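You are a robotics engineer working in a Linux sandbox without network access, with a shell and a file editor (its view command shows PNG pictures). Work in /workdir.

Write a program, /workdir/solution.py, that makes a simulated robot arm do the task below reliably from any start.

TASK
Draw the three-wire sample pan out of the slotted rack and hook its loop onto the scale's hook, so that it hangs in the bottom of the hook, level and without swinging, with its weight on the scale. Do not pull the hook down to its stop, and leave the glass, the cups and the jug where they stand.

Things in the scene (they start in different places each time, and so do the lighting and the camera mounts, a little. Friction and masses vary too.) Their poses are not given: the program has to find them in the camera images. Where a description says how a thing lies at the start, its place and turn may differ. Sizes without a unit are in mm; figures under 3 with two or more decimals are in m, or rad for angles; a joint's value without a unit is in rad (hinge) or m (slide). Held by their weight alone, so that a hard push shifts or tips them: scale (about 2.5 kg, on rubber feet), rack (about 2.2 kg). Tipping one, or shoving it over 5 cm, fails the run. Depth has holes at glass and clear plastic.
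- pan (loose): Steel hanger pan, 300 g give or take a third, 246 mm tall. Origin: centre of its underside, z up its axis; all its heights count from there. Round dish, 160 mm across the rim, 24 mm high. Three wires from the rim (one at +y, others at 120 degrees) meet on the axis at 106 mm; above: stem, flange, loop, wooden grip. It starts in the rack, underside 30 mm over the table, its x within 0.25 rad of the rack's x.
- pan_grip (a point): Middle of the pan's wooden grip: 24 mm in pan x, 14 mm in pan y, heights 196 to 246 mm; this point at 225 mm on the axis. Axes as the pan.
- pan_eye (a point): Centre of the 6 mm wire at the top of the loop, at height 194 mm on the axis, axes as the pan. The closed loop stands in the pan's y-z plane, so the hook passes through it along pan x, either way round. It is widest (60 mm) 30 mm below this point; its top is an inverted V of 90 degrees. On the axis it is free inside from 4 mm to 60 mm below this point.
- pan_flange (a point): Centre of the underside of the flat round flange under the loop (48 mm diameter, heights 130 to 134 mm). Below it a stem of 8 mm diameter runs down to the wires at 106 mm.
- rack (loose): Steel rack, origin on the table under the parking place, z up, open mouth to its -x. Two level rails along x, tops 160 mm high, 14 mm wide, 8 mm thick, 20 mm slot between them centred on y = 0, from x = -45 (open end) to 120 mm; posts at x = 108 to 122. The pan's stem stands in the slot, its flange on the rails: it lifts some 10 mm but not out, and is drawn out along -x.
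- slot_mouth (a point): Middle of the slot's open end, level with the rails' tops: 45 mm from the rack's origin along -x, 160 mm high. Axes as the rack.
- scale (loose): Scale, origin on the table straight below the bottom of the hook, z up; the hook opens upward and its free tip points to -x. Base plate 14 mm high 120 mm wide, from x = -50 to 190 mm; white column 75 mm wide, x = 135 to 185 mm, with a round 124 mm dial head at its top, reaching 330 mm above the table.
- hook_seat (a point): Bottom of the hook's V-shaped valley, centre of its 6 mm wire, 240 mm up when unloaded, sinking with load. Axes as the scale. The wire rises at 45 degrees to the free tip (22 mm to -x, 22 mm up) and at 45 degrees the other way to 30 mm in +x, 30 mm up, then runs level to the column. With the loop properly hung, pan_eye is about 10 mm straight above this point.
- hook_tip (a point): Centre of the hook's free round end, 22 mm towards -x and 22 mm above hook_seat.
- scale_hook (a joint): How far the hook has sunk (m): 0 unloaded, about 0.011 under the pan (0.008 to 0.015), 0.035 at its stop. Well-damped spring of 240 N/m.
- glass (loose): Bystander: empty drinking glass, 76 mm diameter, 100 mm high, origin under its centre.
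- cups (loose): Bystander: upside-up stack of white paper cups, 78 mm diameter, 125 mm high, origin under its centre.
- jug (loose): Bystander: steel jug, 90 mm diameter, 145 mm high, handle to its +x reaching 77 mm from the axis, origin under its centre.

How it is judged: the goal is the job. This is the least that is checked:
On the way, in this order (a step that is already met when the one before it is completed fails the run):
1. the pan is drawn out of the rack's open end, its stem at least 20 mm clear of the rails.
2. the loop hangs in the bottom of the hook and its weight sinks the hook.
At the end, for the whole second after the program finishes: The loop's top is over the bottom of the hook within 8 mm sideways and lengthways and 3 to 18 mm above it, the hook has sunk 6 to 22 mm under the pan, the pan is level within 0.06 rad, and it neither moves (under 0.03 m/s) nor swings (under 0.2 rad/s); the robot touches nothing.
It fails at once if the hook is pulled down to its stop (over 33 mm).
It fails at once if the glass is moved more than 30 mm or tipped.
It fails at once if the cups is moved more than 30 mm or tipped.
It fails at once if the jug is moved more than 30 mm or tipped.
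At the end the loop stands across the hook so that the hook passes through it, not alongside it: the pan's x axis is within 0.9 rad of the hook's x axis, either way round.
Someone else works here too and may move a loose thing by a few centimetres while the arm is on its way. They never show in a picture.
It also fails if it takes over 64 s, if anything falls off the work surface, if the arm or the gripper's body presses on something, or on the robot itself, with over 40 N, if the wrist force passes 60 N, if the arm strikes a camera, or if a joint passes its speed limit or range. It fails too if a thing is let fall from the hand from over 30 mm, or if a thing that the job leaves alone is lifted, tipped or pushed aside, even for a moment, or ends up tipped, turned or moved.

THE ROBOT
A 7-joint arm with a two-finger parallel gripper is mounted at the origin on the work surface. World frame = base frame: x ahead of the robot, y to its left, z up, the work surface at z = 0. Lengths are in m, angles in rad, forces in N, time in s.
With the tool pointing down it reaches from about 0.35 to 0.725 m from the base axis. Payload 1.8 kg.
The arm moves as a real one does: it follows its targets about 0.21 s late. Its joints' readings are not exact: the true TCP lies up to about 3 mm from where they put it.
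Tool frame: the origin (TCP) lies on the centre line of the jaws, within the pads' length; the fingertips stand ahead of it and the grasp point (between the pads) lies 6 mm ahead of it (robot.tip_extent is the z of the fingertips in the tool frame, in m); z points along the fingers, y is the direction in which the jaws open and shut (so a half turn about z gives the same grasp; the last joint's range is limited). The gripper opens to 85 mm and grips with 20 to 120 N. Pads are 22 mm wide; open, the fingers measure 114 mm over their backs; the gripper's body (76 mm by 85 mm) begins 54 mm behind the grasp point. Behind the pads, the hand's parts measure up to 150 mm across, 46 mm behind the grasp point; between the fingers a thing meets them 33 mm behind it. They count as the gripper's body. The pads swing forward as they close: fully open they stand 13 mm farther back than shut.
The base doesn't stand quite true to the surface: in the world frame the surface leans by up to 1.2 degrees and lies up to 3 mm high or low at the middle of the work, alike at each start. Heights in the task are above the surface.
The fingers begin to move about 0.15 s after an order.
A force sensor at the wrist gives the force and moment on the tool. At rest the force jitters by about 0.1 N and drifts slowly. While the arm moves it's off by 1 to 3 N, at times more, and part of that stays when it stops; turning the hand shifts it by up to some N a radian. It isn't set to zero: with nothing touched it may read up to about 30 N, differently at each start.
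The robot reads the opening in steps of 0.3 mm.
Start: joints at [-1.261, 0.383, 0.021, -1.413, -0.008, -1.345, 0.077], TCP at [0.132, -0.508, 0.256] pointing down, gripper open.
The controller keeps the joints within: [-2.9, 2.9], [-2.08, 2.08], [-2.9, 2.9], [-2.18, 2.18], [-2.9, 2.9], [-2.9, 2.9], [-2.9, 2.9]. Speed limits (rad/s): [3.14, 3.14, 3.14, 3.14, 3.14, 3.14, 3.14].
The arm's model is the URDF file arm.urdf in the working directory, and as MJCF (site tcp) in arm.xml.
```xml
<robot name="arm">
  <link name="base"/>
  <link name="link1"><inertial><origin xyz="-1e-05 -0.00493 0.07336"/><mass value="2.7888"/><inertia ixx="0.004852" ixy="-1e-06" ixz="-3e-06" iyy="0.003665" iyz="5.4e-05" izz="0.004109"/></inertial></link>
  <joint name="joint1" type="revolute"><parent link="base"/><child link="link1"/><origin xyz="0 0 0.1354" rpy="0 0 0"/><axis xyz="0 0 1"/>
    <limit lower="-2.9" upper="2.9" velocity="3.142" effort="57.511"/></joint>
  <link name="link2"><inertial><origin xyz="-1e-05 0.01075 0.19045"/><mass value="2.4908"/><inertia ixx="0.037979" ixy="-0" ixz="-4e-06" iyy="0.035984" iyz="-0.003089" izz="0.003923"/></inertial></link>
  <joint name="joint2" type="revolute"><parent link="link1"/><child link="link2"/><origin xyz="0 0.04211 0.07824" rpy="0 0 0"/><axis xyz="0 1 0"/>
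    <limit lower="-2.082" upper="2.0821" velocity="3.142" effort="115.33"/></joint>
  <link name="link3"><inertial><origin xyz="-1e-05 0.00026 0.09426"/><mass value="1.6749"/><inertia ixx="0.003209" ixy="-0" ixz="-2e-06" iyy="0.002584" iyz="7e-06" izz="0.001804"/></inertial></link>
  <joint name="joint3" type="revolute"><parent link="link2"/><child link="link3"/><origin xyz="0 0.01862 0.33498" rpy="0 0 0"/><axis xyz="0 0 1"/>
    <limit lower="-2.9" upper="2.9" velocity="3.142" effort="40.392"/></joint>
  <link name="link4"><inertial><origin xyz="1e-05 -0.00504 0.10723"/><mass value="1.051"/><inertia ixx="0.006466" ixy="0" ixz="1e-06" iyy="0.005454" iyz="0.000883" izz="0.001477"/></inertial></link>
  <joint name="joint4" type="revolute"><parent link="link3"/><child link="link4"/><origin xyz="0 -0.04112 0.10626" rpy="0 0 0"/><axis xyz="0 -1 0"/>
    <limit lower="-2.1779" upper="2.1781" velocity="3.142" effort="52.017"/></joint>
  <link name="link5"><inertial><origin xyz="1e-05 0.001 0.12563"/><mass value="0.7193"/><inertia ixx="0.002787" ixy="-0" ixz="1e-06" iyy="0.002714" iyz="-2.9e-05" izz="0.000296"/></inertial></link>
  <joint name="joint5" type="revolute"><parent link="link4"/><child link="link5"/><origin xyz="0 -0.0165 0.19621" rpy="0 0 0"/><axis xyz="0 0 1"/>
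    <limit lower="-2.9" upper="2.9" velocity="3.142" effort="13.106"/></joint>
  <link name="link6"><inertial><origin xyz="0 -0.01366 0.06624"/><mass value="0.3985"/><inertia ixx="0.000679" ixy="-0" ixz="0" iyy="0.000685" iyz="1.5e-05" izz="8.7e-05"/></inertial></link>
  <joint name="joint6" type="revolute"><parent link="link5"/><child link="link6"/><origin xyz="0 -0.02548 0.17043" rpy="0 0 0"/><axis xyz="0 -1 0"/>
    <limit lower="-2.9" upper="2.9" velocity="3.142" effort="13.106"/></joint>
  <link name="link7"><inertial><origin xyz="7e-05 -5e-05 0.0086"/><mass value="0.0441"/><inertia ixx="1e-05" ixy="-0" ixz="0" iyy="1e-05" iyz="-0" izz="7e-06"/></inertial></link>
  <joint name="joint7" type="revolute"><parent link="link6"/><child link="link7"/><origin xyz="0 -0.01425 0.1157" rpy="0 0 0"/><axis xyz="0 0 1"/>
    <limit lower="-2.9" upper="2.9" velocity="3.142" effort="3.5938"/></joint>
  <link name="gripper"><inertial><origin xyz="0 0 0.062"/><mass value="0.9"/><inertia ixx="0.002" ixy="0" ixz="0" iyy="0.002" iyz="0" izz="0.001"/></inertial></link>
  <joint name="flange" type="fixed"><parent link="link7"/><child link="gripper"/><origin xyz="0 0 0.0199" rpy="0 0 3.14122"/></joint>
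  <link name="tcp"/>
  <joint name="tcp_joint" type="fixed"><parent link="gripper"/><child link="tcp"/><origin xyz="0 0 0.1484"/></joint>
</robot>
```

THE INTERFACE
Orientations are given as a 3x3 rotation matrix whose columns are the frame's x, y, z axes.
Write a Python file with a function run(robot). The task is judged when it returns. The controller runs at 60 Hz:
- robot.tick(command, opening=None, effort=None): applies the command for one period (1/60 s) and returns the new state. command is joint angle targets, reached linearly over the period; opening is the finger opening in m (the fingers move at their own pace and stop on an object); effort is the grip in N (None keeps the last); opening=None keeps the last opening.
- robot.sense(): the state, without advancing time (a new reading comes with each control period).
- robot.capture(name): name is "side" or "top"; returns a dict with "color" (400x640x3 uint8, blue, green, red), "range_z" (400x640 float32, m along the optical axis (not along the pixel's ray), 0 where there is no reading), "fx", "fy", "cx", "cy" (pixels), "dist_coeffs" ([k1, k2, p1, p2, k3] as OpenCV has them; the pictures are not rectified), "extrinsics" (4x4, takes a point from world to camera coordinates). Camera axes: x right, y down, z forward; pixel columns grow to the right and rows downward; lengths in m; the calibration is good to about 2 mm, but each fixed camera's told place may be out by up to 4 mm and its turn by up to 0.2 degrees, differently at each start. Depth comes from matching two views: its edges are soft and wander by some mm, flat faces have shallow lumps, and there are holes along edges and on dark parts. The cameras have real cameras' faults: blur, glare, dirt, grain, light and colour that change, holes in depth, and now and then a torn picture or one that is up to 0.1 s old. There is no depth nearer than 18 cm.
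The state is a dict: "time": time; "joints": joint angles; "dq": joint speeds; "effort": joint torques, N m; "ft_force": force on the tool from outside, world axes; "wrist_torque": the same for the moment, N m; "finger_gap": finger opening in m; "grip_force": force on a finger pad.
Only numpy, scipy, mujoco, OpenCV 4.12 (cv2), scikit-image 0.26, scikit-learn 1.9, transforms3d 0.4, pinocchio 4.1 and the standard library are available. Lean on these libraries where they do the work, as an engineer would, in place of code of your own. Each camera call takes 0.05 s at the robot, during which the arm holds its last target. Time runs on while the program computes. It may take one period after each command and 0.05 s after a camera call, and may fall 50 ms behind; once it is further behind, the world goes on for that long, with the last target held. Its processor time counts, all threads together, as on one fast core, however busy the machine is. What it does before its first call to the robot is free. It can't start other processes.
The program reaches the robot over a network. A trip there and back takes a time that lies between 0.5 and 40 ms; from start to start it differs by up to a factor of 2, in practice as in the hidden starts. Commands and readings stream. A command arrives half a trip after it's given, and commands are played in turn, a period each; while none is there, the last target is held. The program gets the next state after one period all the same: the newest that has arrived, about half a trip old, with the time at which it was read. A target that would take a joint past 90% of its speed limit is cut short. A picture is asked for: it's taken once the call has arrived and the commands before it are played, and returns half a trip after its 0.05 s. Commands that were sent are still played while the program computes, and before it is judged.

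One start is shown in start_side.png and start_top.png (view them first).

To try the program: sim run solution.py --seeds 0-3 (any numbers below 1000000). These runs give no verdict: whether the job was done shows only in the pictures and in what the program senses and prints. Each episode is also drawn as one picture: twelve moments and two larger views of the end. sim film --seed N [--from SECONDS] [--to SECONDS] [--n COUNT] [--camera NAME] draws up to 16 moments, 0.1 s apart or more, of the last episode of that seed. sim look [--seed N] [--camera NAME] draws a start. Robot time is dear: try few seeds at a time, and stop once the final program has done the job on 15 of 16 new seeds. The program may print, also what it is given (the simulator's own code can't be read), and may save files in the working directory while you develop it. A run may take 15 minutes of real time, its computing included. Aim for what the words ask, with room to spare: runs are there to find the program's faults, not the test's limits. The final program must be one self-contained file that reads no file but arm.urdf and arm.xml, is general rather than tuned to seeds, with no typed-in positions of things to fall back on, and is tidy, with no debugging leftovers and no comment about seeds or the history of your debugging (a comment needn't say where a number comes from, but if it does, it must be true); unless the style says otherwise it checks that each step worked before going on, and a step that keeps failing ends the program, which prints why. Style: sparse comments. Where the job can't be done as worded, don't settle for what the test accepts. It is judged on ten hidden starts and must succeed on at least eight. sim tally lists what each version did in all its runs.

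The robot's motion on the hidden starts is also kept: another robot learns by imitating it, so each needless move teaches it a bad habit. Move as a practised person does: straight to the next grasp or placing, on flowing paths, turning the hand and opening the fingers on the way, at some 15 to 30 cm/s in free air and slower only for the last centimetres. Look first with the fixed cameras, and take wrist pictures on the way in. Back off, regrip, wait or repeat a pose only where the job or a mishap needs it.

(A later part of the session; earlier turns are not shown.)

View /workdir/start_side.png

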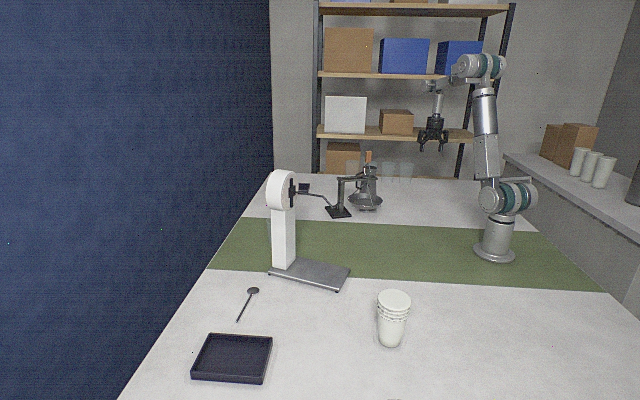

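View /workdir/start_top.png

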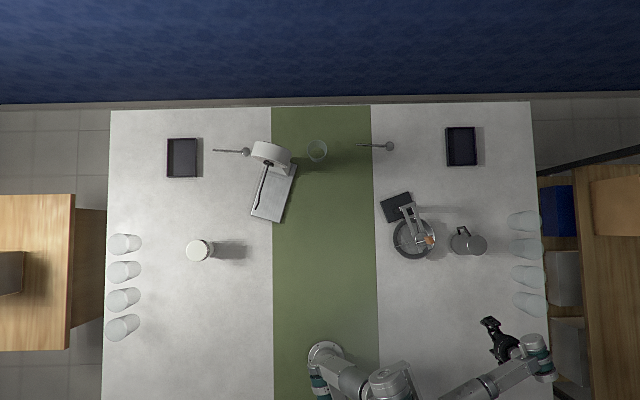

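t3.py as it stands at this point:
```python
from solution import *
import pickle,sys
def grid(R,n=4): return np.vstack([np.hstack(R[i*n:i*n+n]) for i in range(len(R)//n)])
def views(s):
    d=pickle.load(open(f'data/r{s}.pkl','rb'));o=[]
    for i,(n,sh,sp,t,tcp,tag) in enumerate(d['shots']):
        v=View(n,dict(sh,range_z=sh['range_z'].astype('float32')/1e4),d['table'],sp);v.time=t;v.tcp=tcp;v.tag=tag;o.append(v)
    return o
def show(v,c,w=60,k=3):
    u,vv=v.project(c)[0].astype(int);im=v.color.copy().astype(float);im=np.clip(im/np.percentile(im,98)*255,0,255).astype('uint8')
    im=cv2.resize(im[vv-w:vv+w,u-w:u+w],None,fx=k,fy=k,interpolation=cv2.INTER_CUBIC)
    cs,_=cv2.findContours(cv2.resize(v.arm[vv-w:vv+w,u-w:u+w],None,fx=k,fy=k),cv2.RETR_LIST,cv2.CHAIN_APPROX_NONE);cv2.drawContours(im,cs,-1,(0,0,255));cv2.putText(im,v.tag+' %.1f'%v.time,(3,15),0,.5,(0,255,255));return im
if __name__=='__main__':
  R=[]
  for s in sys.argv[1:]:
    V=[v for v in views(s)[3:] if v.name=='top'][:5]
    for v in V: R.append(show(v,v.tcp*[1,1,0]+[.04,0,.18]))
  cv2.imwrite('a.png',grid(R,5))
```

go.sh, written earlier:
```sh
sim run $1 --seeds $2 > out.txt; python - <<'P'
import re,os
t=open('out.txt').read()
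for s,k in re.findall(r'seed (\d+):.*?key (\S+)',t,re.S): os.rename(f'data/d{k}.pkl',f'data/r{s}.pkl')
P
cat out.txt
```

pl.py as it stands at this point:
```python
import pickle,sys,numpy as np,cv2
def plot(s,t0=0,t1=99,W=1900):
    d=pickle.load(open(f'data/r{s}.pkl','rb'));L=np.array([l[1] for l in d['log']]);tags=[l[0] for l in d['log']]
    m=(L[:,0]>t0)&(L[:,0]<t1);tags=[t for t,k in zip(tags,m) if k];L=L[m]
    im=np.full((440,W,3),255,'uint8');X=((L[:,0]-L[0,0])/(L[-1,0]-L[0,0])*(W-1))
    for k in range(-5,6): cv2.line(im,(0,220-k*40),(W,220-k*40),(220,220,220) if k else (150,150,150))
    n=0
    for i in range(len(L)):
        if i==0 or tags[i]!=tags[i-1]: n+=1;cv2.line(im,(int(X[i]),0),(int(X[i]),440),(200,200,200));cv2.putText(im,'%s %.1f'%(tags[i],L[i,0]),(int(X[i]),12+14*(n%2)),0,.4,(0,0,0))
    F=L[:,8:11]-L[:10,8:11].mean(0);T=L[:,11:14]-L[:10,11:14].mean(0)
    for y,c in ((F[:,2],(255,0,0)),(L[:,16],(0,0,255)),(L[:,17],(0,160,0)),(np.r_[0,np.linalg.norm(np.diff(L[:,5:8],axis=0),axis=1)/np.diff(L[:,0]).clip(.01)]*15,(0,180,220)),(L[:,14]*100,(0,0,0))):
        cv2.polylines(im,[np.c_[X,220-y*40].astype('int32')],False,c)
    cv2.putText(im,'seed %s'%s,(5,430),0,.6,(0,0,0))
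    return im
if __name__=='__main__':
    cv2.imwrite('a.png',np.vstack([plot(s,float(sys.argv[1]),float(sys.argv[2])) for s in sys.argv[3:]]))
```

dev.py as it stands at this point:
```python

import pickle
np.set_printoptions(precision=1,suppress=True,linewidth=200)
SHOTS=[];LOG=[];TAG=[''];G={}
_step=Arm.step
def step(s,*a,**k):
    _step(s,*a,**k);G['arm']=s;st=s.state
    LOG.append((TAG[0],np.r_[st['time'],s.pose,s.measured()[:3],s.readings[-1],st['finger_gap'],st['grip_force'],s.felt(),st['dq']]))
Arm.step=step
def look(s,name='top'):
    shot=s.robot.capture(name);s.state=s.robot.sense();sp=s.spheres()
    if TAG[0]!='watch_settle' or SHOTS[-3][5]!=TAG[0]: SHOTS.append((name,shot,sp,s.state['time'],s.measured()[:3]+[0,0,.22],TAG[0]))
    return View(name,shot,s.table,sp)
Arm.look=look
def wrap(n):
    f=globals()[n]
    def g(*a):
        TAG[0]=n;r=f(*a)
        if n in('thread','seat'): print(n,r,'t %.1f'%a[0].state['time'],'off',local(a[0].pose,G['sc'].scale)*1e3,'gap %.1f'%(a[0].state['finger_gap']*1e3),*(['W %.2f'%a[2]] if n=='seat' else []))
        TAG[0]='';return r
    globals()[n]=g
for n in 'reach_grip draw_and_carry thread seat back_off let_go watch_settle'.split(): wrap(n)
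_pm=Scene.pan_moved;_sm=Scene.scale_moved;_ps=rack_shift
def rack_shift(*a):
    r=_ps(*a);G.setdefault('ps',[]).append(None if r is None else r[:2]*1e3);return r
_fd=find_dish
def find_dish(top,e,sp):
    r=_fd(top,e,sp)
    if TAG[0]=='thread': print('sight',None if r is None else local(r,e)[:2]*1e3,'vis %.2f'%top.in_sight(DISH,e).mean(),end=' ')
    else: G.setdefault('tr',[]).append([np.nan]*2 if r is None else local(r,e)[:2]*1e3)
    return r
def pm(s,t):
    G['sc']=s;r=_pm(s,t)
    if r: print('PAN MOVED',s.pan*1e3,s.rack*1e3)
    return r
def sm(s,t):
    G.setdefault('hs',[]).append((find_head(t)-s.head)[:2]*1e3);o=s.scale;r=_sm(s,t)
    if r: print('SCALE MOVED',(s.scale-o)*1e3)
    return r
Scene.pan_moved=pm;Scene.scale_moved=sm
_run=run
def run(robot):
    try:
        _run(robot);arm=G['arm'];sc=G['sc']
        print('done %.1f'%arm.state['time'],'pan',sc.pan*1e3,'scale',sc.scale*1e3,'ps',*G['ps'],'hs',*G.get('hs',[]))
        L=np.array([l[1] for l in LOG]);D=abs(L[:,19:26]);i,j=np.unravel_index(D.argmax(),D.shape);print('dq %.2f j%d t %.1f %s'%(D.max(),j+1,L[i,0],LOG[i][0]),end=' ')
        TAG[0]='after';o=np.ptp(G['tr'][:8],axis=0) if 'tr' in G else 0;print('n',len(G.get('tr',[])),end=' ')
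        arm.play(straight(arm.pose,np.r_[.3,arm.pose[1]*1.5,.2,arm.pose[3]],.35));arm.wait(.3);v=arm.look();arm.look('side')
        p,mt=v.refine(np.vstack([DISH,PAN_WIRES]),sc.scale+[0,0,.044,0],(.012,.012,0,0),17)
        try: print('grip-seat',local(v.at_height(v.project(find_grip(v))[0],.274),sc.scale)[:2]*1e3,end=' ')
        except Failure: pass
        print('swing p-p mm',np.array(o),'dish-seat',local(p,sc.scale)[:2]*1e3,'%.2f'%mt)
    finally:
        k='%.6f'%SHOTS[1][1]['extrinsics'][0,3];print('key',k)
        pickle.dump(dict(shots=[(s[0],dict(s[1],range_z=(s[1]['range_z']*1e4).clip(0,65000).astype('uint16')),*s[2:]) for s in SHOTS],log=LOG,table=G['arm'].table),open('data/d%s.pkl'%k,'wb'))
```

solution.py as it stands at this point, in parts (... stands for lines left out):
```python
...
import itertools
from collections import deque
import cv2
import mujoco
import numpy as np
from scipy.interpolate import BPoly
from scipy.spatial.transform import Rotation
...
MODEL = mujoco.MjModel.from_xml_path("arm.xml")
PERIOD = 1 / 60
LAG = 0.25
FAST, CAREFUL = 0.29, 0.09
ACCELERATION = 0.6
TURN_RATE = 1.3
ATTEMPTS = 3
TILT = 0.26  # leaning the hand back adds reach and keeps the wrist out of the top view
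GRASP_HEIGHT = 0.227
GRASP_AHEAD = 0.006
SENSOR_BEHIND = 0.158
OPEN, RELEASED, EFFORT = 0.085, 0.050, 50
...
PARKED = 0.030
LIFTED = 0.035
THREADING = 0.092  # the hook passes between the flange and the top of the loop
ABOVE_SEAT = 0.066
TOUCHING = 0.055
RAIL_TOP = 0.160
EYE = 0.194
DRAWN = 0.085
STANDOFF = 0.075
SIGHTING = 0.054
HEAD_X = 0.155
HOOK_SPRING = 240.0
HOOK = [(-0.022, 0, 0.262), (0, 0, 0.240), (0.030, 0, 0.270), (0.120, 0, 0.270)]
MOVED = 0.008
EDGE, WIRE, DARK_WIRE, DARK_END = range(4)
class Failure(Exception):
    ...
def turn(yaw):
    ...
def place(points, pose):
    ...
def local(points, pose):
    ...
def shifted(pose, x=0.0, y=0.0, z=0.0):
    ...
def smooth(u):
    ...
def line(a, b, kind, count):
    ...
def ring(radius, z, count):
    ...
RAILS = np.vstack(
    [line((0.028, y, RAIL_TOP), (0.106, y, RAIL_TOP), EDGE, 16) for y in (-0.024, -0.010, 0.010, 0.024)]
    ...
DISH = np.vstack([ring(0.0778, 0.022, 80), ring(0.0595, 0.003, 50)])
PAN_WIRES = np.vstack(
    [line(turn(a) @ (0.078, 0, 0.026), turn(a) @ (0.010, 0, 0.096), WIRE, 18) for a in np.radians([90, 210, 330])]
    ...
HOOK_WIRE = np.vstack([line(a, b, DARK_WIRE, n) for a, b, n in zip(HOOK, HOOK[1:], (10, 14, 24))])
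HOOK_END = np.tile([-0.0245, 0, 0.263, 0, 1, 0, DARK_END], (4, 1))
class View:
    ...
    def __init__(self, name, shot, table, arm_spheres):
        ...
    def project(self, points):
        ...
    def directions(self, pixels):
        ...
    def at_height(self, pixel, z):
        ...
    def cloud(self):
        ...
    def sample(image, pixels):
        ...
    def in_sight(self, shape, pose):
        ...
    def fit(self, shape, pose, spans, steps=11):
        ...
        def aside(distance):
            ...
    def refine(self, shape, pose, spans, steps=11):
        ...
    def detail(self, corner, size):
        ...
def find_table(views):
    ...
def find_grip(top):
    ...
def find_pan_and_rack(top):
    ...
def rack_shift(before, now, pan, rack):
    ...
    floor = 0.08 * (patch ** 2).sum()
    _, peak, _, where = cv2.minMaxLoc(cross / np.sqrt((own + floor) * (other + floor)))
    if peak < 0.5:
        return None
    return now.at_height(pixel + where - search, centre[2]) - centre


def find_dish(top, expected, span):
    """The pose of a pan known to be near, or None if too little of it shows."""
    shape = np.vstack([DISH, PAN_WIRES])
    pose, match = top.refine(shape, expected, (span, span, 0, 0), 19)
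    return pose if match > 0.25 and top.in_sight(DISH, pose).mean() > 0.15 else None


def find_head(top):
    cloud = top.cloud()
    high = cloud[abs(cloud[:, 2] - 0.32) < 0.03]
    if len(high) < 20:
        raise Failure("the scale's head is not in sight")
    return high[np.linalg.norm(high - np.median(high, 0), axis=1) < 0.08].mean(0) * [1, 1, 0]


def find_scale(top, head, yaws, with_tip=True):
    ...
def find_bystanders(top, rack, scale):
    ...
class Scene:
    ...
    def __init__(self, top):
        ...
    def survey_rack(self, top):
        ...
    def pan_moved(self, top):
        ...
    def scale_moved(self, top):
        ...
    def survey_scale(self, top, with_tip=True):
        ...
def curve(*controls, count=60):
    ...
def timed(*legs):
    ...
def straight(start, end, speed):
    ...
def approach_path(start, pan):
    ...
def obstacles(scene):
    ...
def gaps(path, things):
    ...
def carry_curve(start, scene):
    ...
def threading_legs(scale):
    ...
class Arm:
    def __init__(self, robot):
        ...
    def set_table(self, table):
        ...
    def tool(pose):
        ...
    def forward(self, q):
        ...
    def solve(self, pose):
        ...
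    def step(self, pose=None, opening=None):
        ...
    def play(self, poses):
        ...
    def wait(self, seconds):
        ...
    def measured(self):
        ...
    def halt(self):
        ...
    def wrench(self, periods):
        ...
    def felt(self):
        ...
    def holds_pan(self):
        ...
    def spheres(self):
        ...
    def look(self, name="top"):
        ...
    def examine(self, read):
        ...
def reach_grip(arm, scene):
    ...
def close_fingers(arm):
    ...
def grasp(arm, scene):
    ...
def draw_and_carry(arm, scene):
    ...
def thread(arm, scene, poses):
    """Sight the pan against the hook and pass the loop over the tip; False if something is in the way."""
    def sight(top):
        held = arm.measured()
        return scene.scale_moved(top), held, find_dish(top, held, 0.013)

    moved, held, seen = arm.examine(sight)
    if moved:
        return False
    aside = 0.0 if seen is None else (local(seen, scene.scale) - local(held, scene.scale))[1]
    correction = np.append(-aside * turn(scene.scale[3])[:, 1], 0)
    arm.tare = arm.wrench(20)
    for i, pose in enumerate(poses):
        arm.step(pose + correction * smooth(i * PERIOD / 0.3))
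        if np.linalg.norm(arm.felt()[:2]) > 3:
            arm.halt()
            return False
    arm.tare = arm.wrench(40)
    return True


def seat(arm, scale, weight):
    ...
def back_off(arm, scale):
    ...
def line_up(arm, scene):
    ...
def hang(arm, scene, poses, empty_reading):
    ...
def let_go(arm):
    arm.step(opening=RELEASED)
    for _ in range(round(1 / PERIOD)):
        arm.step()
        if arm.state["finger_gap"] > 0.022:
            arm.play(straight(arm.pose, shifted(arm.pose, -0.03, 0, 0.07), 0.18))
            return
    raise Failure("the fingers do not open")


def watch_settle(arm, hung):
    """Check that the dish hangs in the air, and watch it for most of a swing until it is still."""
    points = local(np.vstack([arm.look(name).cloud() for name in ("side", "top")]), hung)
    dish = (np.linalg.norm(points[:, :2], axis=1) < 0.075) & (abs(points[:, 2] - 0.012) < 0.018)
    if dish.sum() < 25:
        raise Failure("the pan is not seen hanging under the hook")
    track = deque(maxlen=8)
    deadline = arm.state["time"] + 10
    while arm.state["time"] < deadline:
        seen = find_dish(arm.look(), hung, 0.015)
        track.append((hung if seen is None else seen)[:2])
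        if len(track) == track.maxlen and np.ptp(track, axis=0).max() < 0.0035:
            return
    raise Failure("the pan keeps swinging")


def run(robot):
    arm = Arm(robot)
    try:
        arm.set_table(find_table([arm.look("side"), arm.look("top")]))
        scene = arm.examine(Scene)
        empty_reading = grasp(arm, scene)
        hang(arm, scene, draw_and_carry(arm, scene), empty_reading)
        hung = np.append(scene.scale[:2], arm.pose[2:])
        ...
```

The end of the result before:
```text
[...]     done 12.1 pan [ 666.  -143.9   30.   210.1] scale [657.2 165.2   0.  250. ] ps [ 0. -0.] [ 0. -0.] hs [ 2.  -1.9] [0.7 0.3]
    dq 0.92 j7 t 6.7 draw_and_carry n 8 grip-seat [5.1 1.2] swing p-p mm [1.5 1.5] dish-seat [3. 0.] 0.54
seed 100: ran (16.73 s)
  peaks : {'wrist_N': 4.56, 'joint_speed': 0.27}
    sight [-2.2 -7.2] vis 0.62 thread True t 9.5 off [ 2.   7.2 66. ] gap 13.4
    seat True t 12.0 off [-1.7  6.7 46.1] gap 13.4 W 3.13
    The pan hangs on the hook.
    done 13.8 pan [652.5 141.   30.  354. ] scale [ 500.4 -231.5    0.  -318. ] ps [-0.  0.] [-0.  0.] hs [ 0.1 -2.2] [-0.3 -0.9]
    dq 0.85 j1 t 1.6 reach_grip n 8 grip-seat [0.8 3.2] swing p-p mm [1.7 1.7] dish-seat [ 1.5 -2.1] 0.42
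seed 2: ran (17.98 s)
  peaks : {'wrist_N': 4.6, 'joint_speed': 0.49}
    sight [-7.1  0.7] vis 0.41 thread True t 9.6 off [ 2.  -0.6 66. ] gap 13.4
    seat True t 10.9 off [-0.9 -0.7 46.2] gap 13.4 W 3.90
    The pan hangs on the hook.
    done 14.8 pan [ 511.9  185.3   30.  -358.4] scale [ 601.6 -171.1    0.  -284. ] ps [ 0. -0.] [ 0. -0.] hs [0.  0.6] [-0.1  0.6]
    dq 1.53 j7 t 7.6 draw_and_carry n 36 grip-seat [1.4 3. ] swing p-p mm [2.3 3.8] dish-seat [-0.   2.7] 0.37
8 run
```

```bash
cd /workdir; python - <<'E'
import pickle,numpy as np
np.set_printoptions(precision=1,suppress=True,linewidth=200)
from solution import turn
for s in (1,102,103,105,109,14,100,2):
    d=pickle.load(open(f'data/r{s}.pkl','rb'));L=np.array([l[1] for l in d['log']]);i=[l[0] for l in d['log']].index('thread')
    print(s,(L[i,5:8]-L[i-1,5:8])@turn(L[i,4])*1e3,round(L[i,0]-L[i-1,0],3))
t=open('solution.py').read()
def rep(a,b):
    global t
    assert t.count(a)==1,a
    t=t.replace(a,b)
def span(a,b,new):
    global t
    t=t[:t.index(a)]+new+t[t.index(b):]
rep('''def find_head(top):''','''def dish_drift(before, now, pan):
    """Small level shift of the hanging dish between two top pictures."""
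    centre = place([0, 0, 0.022], pan)
    pixel, radius = before.project(centre)[0], 24
    corner = np.round(pixel).astype(int) - radius
    (first, first_free), (second, second_free) = (view.detail(corner, 2 * radius + 1) for view in (before, now))
    mask = cv2.circle(np.zeros_like(first), (radius, radius), radius, 1, -1) * first_free * second_free
    try:
        _, warp = cv2.findTransformECC(
            first, second, np.eye(2, 3, dtype=np.float32), cv2.MOTION_TRANSLATION,
            (cv2.TERM_CRITERIA_COUNT | cv2.TERM_CRITERIA_EPS, 20, 1e-4),
            cv2.erode(mask, np.ones((3, 3))).astype(np.uint8), 1)
    except cv2.error:
        return None
    return (now.at_height(pixel + warp[:, 2], centre[2]) - centre)[:2]


def find_head(top):''')
span("def watch_settle(","def run(",'''def watch_settle(arm, hung):
    """Check that the dish hangs in the air, and watch it for most of a swing until it is still."""
    side, top = arm.look("side"), arm.look()
    points = local(np.vstack([side.cloud(), top.cloud()]), hung)
    dish = (np.linalg.norm(points[:, :2], axis=1) < 0.075) & (abs(points[:, 2] - 0.012) < 0.018)
    if dish.sum() < 25:
        raise Failure("the pan is not seen hanging under the hook")
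    track = deque([np.zeros(2)], maxlen=8)
    deadline = arm.state["time"] + 10
    while arm.state["time"] < deadline:
        drift = dish_drift(top, arm.look(), hung)
        if drift is not None:
            track.append(drift)
        if len(track) == track.maxlen and np.ptp(track, axis=0).max() < 0.003:
            return
    raise Failure("the pan is not seen to come to rest")


''')
rep("shifted(arm.pose, -0.03, 0, 0.07), 0.18))\n","shifted(arm.pose, -0.03, 0, 0.07), 0.18))\n            arm.wait(0.1)\n")
rep('''def find_dish(top, expected, span):
    """The pose of a pan known to be near, or None if too little of it shows."""
    shape = np.vstack([DISH, PAN_WIRES])
    pose, match = top.refine(shape, expected, (span, span, 0, 0), 19)''','''def find_held_pan(top, expected):
    """None if too little of the pan shows."""
    pose, match = top.refine(np.vstack([DISH, PAN_WIRES]), expected, (0.014, 0.014, 0, 0), 19)''')
rep('''    def sight(top):
        held = arm.measured()
        return scene.scale_moved(top), held, find_dish(top, held, 0.013)
''','''    before = arm.measured()

    def sight(top):
        held = 0.7 * before + 0.3 * arm.measured()  # the arm runs on while the picture is taken
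        return scene.scale_moved(top), held, find_held_pan(top, held)
''')
open('solution.py','w').write(t)
t=open('dev.py').read()
a=t.index("_fd=find_dish");b=t.index("def pm(s,t)")
t=t[:a]+'''_fd=find_held_pan;_dd=dish_drift
def find_held_pan(top,e):
    r=_fd(top,e);print('sight',None if r is None else local(r,e)[:2]*1e3,'vis %.2f'%top.in_sight(DISH,e).mean(),end=' ');return r
def dish_drift(a,b,p):
    r=_dd(a,b,p);q=_fd(b,p);G.setdefault('tr',[]).append([*(r if r is not None else [np.nan]*2),*(q[:2] if q is not None else [np.nan]*2)]);return r
'''+t[b:]
t=t.replace("np.ptp(G['tr'][:8],axis=0) if","np.r_[np.ptp(G['tr'][:8],axis=0),np.ptp(G['tr'][-8:],axis=0)]*1e3 if")
open('dev.py','w').write(t)
E
cat solution.py dev.py > e2.py; bash go.sh e2.py 2,105,100,111-115
```

```text
1 [ 9.2  2.2 -0.1] 0.092
102 [ 9.5 -1.9  0.2] 0.092
103 [10.6  1.3  0.1] 0.1
105 [11.4  0.6  0.2] 0.1
109 [9.4 1.7 1. ] 0.083
14 [10.2  1.9  0.5] 0.1
100 [ 9.7  2.6 -0.1] 0.092
2 [10.   0.7  0.2] 0.092
seed 2: ran (16.45 s)
  peaks : {'wrist_N': 4.6, 'joint_speed': 0.49}
    sight [-0.  -4.7] vis 0.36 thread True t 9.6 off [ 2.   4.7 66. ] gap 13.4
    seat True t 11.4 off [ 0.8 -3.3 46.9] gap 13.4 W 3.90
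    The pan hangs on the hook.
    done 13.3 pan [ 511.9  185.3   30.  -358.4] scale [ 601.6 -171.1    0.  -284. ] ps [ 0. -0.] [ 0. -0.] hs [0.  0.6] [ 0.8 -1.1]
    dq 1.53 j7 t 7.6 draw_and_carry n 7 grip-seat [-0.1  3.4] swing p-p mm [1.2 2.1 1.6 6.9 1.2 2.1 1.6 6.9] dish-seat [0.6 3.6] 0.37
seed 105: ran (16.97 s)
  peaks : {'wrist_N': 3.35, 'joint_speed': 0.5}
    sight [-1.6  1.6] vis 0.42 thread True t 10.1 off [ 2.  -1.6 66. ] gap 13.4
    seat True t 12.0 off [-0.2 -7.1 53.8] gap 13.4 W 2.66
    The pan hangs on the hook.
    done 13.8 pan [ 549.4  264.6   30.  -115.3] scale [ 595.3 -159.6    0.    -6. ] ps [ 0. -0.] [ 0. -0.] hs [ 1.2 -0.3] [-0.   0.1]
    dq 1.57 j7 t 8.2 draw_and_carry n 7 grip-seat [-0.5  3.6] swing p-p mm [0.3 2.2 2.1 3.8 0.3 2.2 2.1 3.8] dish-seat [0.  0.3] 0.42
seed 100: ran (15.99 s)
  peaks : {'wrist_N': 4.56, 'joint_speed': 0.27}
    sight [ 3.1 -6.2] vis 0.59 thread True t 9.5 off [ 2.   6.2 66. ] gap 13.4
    seat True t 11.2 off [-1.8  6.  50.4] gap 13.4 W 3.13
    The pan hangs on the hook.
    done 13.0 pan [652.5 141.   30.  354. ] scale [ 500.4 -231.5    0.  -318. ] ps [-0.  0.] [-0.  0.] hs [ 0.1 -2.2] [ 0.3 -2.9]
    dq 0.85 j1 t 1.6 reach_grip n 7 grip-seat [1.  2.4] swing p-p mm [0.5 0.7 2.9 1.6 0.5 0.7 2.9 1.6] dish-seat [ 1.5 -2.1] 0.42
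seed 111: ran (18.23 s)
  peaks : {'wrist_N': 4.38, 'joint_speed': 0.33}
    sight [-2.3 -6.2] vis 0.78 thread True t 10.8 off [ 2.   6.2 66. ] gap 13.4
    seat True t 13.0 off [ 0.6  5.7 47.5] gap 13.4 W 2.98
    The pan hangs on the hook.
    done 14.9 pan [597.3 291.7  30.   69.5] scale [ 606.7 -341.4    0.    98. ] ps [-0. -0.] [-0. -0.] hs [ 1.4 -0.9] [1.  1.6]
    dq 1.03 j1 t 2.1 reach_grip n 7 grip-seat [0.  2.9] swing p-p mm [0.4 1.8 0.9 2.2 0.4 1.8 0.9 2.2] dish-seat [-0.  -1.5] 0.41
seed 112: ran (17.53 s)
  peaks : {'wrist_N': 2.98, 'joint_speed': 0.38}
    sight [-1.6  0. ] vis 0.63 thread True t 10.7 off [ 2.  0. 66.] gap 13.4
    seat True t 12.6 off [ 1.6 -2.8 51.6] gap 13.4 W 2.19
    The pan hangs on the hook.
    done 14.4 pan [574.6 281.8  30.   22.7] scale [ 514.9 -324.2    0.  -332. ] ps [ 0. -0.] [ 0. -0.] hs [-1.6 -1. ] [-0.6  0.5]
    dq 1.10 j7 t 8.3 draw_and_carry n 7 grip-seat [1.5 3.6] swing p-p mm [0.8 2.5 1.7 2.9 0.8 2.5 1.7 2.9] dish-seat [ 0.9 -2.1] 0.45
seed 113: ran (17.27 s)
  peaks : {'wrist_N': 3.36, 'joint_speed': 0.52}
    sight [-0.7 -3.1] vis 0.63 thread True t 10.1 off [ 2.   3.1 66. ] gap 13.4
    seat True t 12.2 off [-0.2 -2.6 53.2] gap 13.4 W 2.39
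    The pan hangs on the hook.
    done 14.0 pan [ 549.3  190.4   30.  -337.6] scale [ 609.8 -252.3    0.    62. ] ps [-0.  0.] [-0.  0.] hs [-1.4  1.4] [-1.7  1. ]
    dq 1.60 j7 t 7.9 draw_and_carry n 7 grip-seat [0.3 2.9] swing p-p mm [0.4 0.9 0.7 0.9 0.4 0.9 0.7 0.9] dish-seat [ 0.6 -1.5] 0.41
seed 114: ran (16.18 s)
  peaks : {'wrist_N': 3.5, 'joint_speed': 0.28}
    sight [-2.3 -3.8] vis 0.60 thread True t 8.9 off [ 2.   3.8 66. ] gap 13.4
    seat True t 11.0 off [-0.1  5.3 49.8] gap 13.4 W 3.01
    The pan hangs on the hook.
    done 12.8 pan [ 657.6 -154.8   30.    56. ] scale [651.  208.3   0.  144. ] ps [ 0. -0.] [ 0. -0.] hs [-2.  -0.6] [-2.  -0.9]
    dq 0.87 j7 t 6.8 draw_and_carry n 7 grip-seat [-1.   2.2] swing p-p mm [0.2 0.8 0.8 0.7 0.2 0.8 0.8 0.7] dish-seat [-2.1 -0.6] 0.55
seed 115: ran (14.32 s)
  peaks : {'wrist_N': 2.9, 'joint_speed': 0.32}
    sight [-1.6  0.7] vis 0.68 thread True t 8.3 off [ 2.  -0.7 66. ] gap 13.4
    seat True t 9.7 off [ 3.4 -0.9 51.3] gap 13.4 W 2.36
    The pan hangs on the hook.
    done 11.5 pan [ 512.6 -186.1   30.   -66.8] scale [440.5 156.4   0.  218. ] ps [ 0. -0.] [ 0. -0.] hs [-0.6 -0.5] [-0.2  1.4]
    dq 0.99 j1 t 6.6 draw_and_carry n 7 grip-seat [1.5 3. ] swing p-p mm [0.2 0.2 0.8 0.2 0.2 0.2 0.8 0.2] dish-seat [ 2.1 -0.6] 0.48
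8 run
```

```bash
cd /workdir; cat > t7.py <<'E'
from t3 import *
np.set_printoptions(precision=1,suppress=True,linewidth=220)
R=[]
for s in (2,105,113,112,111,100,114,115):
    d=pickle.load(open(f'data/r{s}.pkl','rb'));L=np.array([l[1] for l in d['log']]);i=[l[0] for l in d['log']].index('thread')
    h=np.r_[.7*L[i-1,5:8]+.3*L[i,5:8],L[i,4]];v=[v for v in views(s) if v.tag=='thread'][0]
    p=find_held_pan(v,h);o=[]
    for sh in (DISH[:80],DISH[80:],PAN_WIRES): q,m=v.refine(sh,h,(.014,.014,0,0),19);o.append(np.r_[local(q,h)[:2]*1e3,m*100])
    print(s,local(p,h)*1e3,*o)
    P=h[:3]+[0,0,.02];im=show(v,P,32,7);c=v.project(P)[0].astype(int);sh=np.vstack([DISH,PAN_WIRES]);sh=sh[v.in_sight(sh,p)]
    for q in v.project(place(sh[:,:3],p)): cv2.circle(im,tuple(np.round((q-c+32+.5)*7-.5).astype(int).tolist()),1,(0,255,0),-1)
    R.append(im)
cv2.imwrite('b.png',grid(R,4))
E
python t7.py
```

View /workdir/b.png

```text
2 [-0.9 -4.7  0. ] [-0.9 -4.7 43.4] [-0.  -0.7 34.7] [  0. -14.   0.]
105 [-2.4  1.6  0. ] [-2.4  0.9 51.8] [-1.6  2.4 53.4] [-2.3 -2.1 43.3]
113 [-1.6 -3.1  0. ] [-1.6 -2.3 47.4] [-0.9 -3.8 35.8] [-0.7  2.3 49.4]
112 [-2.3 -0.7  0. ] [-2.3 -0.7 51.9] [-2.3 -1.6 44.2] [-3.1  3.1 42.4]
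111 [-2.3 -6.2  0. ] [-3.1 -8.5 54.5] [ -3.1 -10.2  37.7] [-1.6 -5.5 59.3]
100 [ 2.4 -6.9  0. ] [ 3.1 -7.8 50.1] [ 1.6 -5.5 42.3] [ 1.6 -3.1 60.9]
114 [-2.4 -3.8  0. ] [-2.3 -4.7 52.3] [-3.8 -3.8 39.6] [-1.6 -3.1 52.6]
115 [-2.3  0.7  0. ] [-2.4 -0.  56.2] [-2.4 -0.  46.8] [-0.7  0.7 54. ]
```

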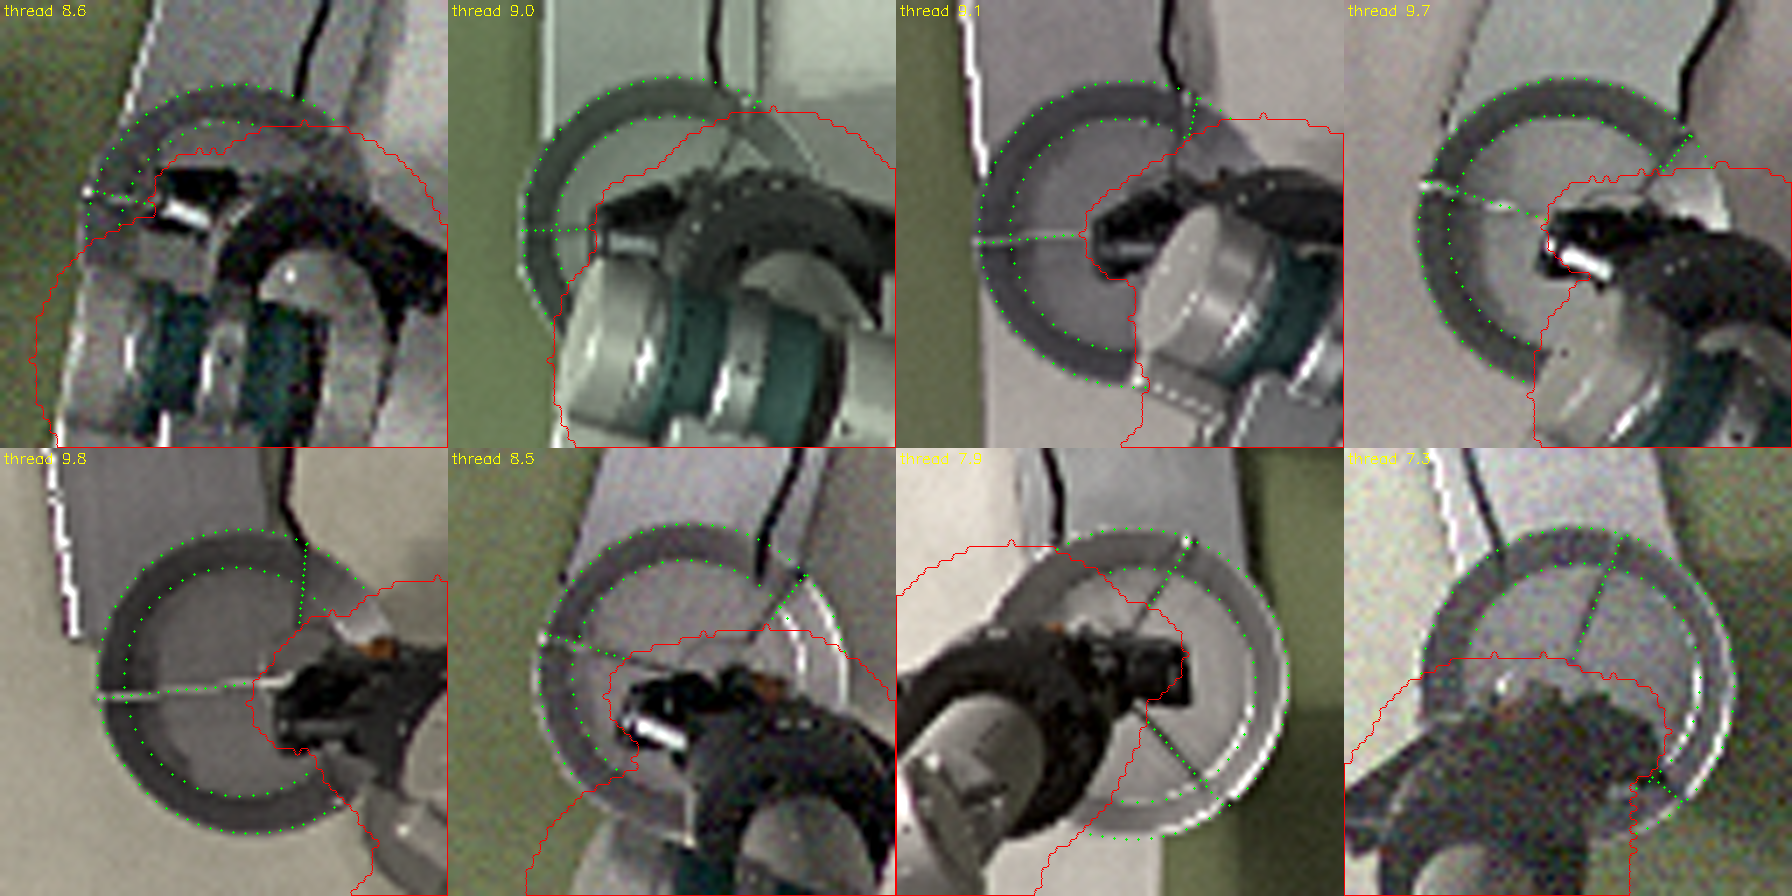

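```bash
cd /workdir; cat > t8.py <<'E'
from solution import *
from types import SimpleNamespace as NS
np.set_printoptions(precision=3,suppress=True,linewidth=200)
class Rb:
    def __init__(s): s.q=np.array([-1.258,.383,.026,-1.414,.004,-1.342,.073]);s.Q=[]
    def sense(s): return dict(joints=s.q,finger_gap=.085,ft_force=np.zeros(3),wrist_torque=np.zeros(3))
    def tick(s,q,*a): s.q=q;s.Q.append(q);return s.sense()
rng=np.random.default_rng(1);O=[];P=[]
while len(O)<250:
    sg=rng.choice([-1,1]);U=rng.uniform
    rack=np.array([U(.42,.70),sg*U(.10,.36),0,U(-.36,.36)]);sc=np.array([U(.42,.68),-sg*U(.13,.36),0,U(-.36,.36)])
    if max(np.hypot(*rack[:2]),np.hypot(*sc[:2]))>.735: continue
    S=NS(rack=rack,scale=sc,pan=rack+[0,0,.03,U(-.25,.25)],bystanders=np.zeros((0,3)))
    r=Rb();a=Arm(r);p,_=approach_path(a.pose,S.pan);a.play(p)
    tips=np.vstack([[place([0,y,.202],q) for y in(-.057,0,.057)] for q in p[::2]]);l=local(tips,sc)
    near=(l[:,0]>-.05)&(l[:,0]<.2)&(abs(l[:,1])<.03);hk=(l[near,2]-.273).min() if near.any() else 1
    near=(l[:,0]>.1)&(l[:,0]<.21)&(abs(l[:,1])<.08);hd=(l[near,2]-.33).min() if near.any() else 1
    out=shifted(rack,-.085,0,LIFTED);out[3]=S.pan[3];c=carry_curve(out,S);g=gaps(c,obstacles(S))
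    q,_=timed((curve(S.pan,out),.13),(c,FAST),*threading_legs(sc));a.play(q);e=np.linalg.norm(a.measured()-a.pose)
    a.play(straight(a.pose,shifted(a.pose,0,0,-.02),.02));a.play(straight(a.pose,shifted(a.pose,-.03,0,.07),.18));Q=np.array(r.Q)
    O.append([hk,hd,g[:,:8].min(),g[:,8:12].min(),g[:,12:].min(),Q[:,3].min(),Q[:,3].max(),abs(np.diff(Q,axis=0)).max()*60,e,np.hypot(*q[:,:2].T).min()]);P.append(np.r_[rack,sc])
O=np.array(O);print('hook head rails hook2 col q4min q4max dq err rmin');print(O.min(0));print(O.max(0));print(P[O[:,0].argmin()],P[O[:,1].argmin()],P[O[:,5].argmin()])
E
OMP_NUM_THREADS=1 python t8.py; awk 'length>120{print FILENAME": "FNR}' solution.py; sed -n '/^# The job/,$p' solution.py
```

```text
hook head rails hook2 col q4min q4max dq err rmin
[ 0.054  1.     0.015  0.019  0.073 -2.063 -1.415  0.644  0.     0.325]
[ 1.     1.     0.015  0.019  0.085 -1.602 -0.537  1.658  0.     0.523]
[ 0.693  0.144  0.     0.082  0.43  -0.151  0.    -0.209] [ 0.686 -0.137  0.     0.323  0.501  0.227  0.     0.236] [ 0.427  0.103  0.    -0.125  0.662 -0.312  0.    -0.081]
solution.py: 518
solution.py: 561
# The job

def reach_grip(arm, scene):
    poses, (hover, _) = approach_path(arm.pose, scene.pan)
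    arm.play(poses[:hover])
    if arm.examine(scene.pan_moved):
        arm.play(timed((curve(arm.pose, shifted(scene.pan, 0, 0, 0.055), scene.pan), 0.12))[0])
    else:
        arm.play(poses[hover:])
    for _ in range(ATTEMPTS):
        if not arm.examine(scene.pan_moved):
            return
        arm.play(straight(arm.pose, scene.pan, CAREFUL))
    raise Failure("the pan does not stay in place")


def close_fingers(arm):
    """The last millimetres are slow: squaring the grip up quickly would jerk the wrist."""
    opening = 0.024
    arm.step(opening=opening)
    arm.wait(0.35)
    arm.tare = arm.wrench(12)
    while opening > 0.009 and arm.state["grip_force"] < EFFORT / 2:
        opening -= max(0.008, 6 * (opening - 0.015)) * PERIOD
        arm.step(opening=opening)
    arm.step(opening=0.0)


def grasp(arm, scene):
    """Returns the vertical force that the empty hand reads."""
    for _ in range(ATTEMPTS):
        reach_grip(arm, scene)
        close_fingers(arm)
        if arm.holds_pan():
            return arm.tare[2]
        arm.step(opening=OPEN)
        arm.wait(0.5)
        back = min(0.14, np.linalg.norm(arm.pose[:2]) - 0.35)
        arm.play(timed((curve(arm.pose, shifted(arm.pose, 0, 0, 0.08), shifted(arm.pose, -back, 0, 0.08)), FAST))[0])
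        arm.wait(LAG)
        arm.examine(scene.survey_rack)
    raise Failure("the fingers keep missing the pan's grip")


def draw_and_carry(arm, scene):
    """Leaves the pan in front of the hook; returns the rest of the way onto it."""
    parked = local(arm.pose, scene.rack)
    lifted = shifted(scene.rack, parked[0], parked[1], LIFTED)
    sliding = shifted(lifted, -0.010)
    out = shifted(scene.rack, min(-DRAWN, parked[0] - DRAWN + 0.005), parked[1] / 2, LIFTED)
    lifted[3] = sliding[3] = out[3] = arm.pose[3]
    poses, (_, drawn, standoff, sighting, _, _) = timed(
        (curve(arm.pose, lifted, sliding, count=20), 0.035), (curve(sliding, out), 0.13),
        (carry_curve(out, scene), FAST), *threading_legs(scene.scale))

    across = np.append(turn(scene.rack[3])[:, 1], 0)
    give = 0.0
    for i, pose in enumerate(poses[:sighting]):
        if i < drawn:
            push = arm.felt() @ turn(scene.rack[3])
            if np.linalg.norm(push[:2]) > 12:
                arm.halt()
                raise Failure("the pan is stuck in the rack")
            give += 0.005 * np.clip(push[1] - np.clip(push[1], -0.8, 0.8), -5, 5) * PERIOD
        arm.step(pose + across * give * (1 - smooth((i - drawn) / (standoff - drawn))))
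    if not arm.holds_pan():
        raise Failure("the pan slipped out of the fingers")
    return poses[sighting:]


def thread(arm, scene, poses):
    """Sight the pan against the hook and pass the loop over the tip; False if something is in the way."""
    before = arm.measured()

    def sight(top):
        held = 0.7 * before + 0.3 * arm.measured()  # the arm runs on while the picture is taken
        return scene.scale_moved(top), held, find_held_pan(top, held)

    moved, held, seen = arm.examine(sight)
    if moved:
        return False
    aside = 0.0 if seen is None else (local(seen, scene.scale) - local(held, scene.scale))[1]
    correction = np.append(-aside * turn(scene.scale[3])[:, 1], 0)
    arm.tare = arm.wrench(20)
    for i, pose in enumerate(poses):
        arm.step(pose + correction * smooth(i * PERIOD / 0.3))
        if np.linalg.norm(arm.felt()[:2]) > 3:
            arm.halt()
            return False
    arm.tare = arm.wrench(40)
    return True


def seat(arm, scale, weight):
    """Hand the weight over to the hook while yielding to the V, so that the loop finds its bottom."""
    hanging = TOUCHING - weight / HOOK_SPRING
    side, crossed = np.zeros(2), np.full(2, -np.inf)
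    calm = 0
    for _ in range(round(7 / PERIOD)):
        force = arm.felt() @ turn(scale[3])
        push, excess = force[:2], force[2] - 0.9 * weight
        # The V is stiff, so at its bottom the push changes sides rather than fading.
        pushed = np.sign(push) * (abs(push) > 0.4) * (force[2] > weight / 2)
        crossing = pushed * side < 0
        crossed[crossing] = arm.clock
        side = np.where(pushed != 0, pushed, side)
        at_bottom = arm.clock - crossed < 1.0
        slide = np.where(at_bottom, 0.0006, 0.005) * np.clip(push - np.clip(push, -0.15, 0.15), -2.5, 2.5) * PERIOD
        slide += crossing * local(arm.measured(), np.append(arm.pose[:3], scale[3]))[:2]
        arm.step(shifted(arm.pose, *slide, np.clip(0.008 * excess, -0.02, 0.02) * PERIOD))
        if arm.pose[2] < hanging - 0.012 or np.linalg.norm(push) > 6:
            return False
        calm = calm + 1 if abs(excess) < 0.55 and all(at_bottom | (abs(push) < 0.45)) else 0
        if calm > 6:
            return arm.pose[2] < hanging + 0.012
    return False


def back_off(arm, scale):
    """Take the loop back in front of the hook's tip, lifting it first if it is on the hook."""
    x, y, z = local(arm.pose, scale)
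    if x > -0.025 and abs(y) < 0.024 and z > 0.036:
        via = (x, 0, THREADING), (min(x, -0.05), 0, THREADING)
    else:
        via = (min(x, -0.045), y, z), (min(x, -0.06), y, THREADING)
    first, second = (np.append(place(point, scale), arm.pose[3]) for point in via)
    standoff = shifted(scale, -STANDOFF, 0, THREADING)
    arm.play(timed((curve(arm.pose, first), 0.07), (curve(first, second, standoff), CAREFUL))[0])
    arm.wait(LAG)


def line_up(arm, scene):
    """Find the hook afresh and start towards it; returns the rest of the way onto it."""
    arm.examine(scene.survey_scale)
    legs = threading_legs(scene.scale)
    poses, (_, sighting, _, _) = timed((curve(arm.pose, legs[0][0][0]), CAREFUL), *legs)
    arm.play(poses[:sighting])
    return poses[sighting:]


def hang(arm, scene, poses, empty_reading):
    for attempt in range(ATTEMPTS + 1):
        if attempt:
            back_off(arm, scene.scale)
            poses = line_up(arm, scene)
        seated = thread(arm, scene, poses) and seat(arm, scene.scale, np.clip(empty_reading - arm.tare[2], 2.0, 3.9))
        arm.examine(scene.scale_moved)
        if not arm.holds_pan():
            raise Failure("the pan slipped out of the fingers")
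        x, y, _ = local(arm.pose, scene.scale)
        if seated and abs(x) < 0.012 and abs(y) < 0.016:
            return
    raise Failure("the loop does not find the bottom of the hook")


def let_go(arm):
    arm.step(opening=RELEASED)
    for _ in range(round(1 / PERIOD)):
        arm.step()
        if arm.state["finger_gap"] > 0.022:
            arm.play(straight(arm.pose, shifted(arm.pose, -0.03, 0, 0.07), 0.18))
            arm.wait(0.1)
            return
    raise Failure("the fingers do not open")


def watch_settle(arm, hung):
    """Check that the dish hangs in the air, and watch it for most of a swing until it is still."""
    side, top = arm.look("side"), arm.look()
    points = local(np.vstack([side.cloud(), top.cloud()]), hung)
    dish = (np.linalg.norm(points[:, :2], axis=1) < 0.075) & (abs(points[:, 2] - 0.012) < 0.018)
    if dish.sum() < 25:
        raise Failure("the pan is not seen hanging under the hook")
    track = deque([np.zeros(2)], maxlen=8)
    deadline = arm.state["time"] + 10
    while arm.state["time"] < deadline:
        drift = dish_drift(top, arm.look(), hung)
        if drift is not None:
            track.append(drift)
        if len(track) == track.maxlen and np.ptp(track, axis=0).max() < 0.003:
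            return
    raise Failure("the pan is not seen to come to rest")


def run(robot):
    arm = Arm(robot)
    try:
        arm.set_table(find_table([arm.look("side"), arm.look("top")]))
        scene = arm.examine(Scene)
        empty_reading = grasp(arm, scene)
        hang(arm, scene, draw_and_carry(arm, scene), empty_reading)
        hung = np.append(scene.scale[:2], arm.pose[2:])
        let_go(arm)
        watch_settle(arm, hung)
        print("The pan hangs on the hook.")
    except Failure as failure:
        print(f"Stopped: {failure}.")
```

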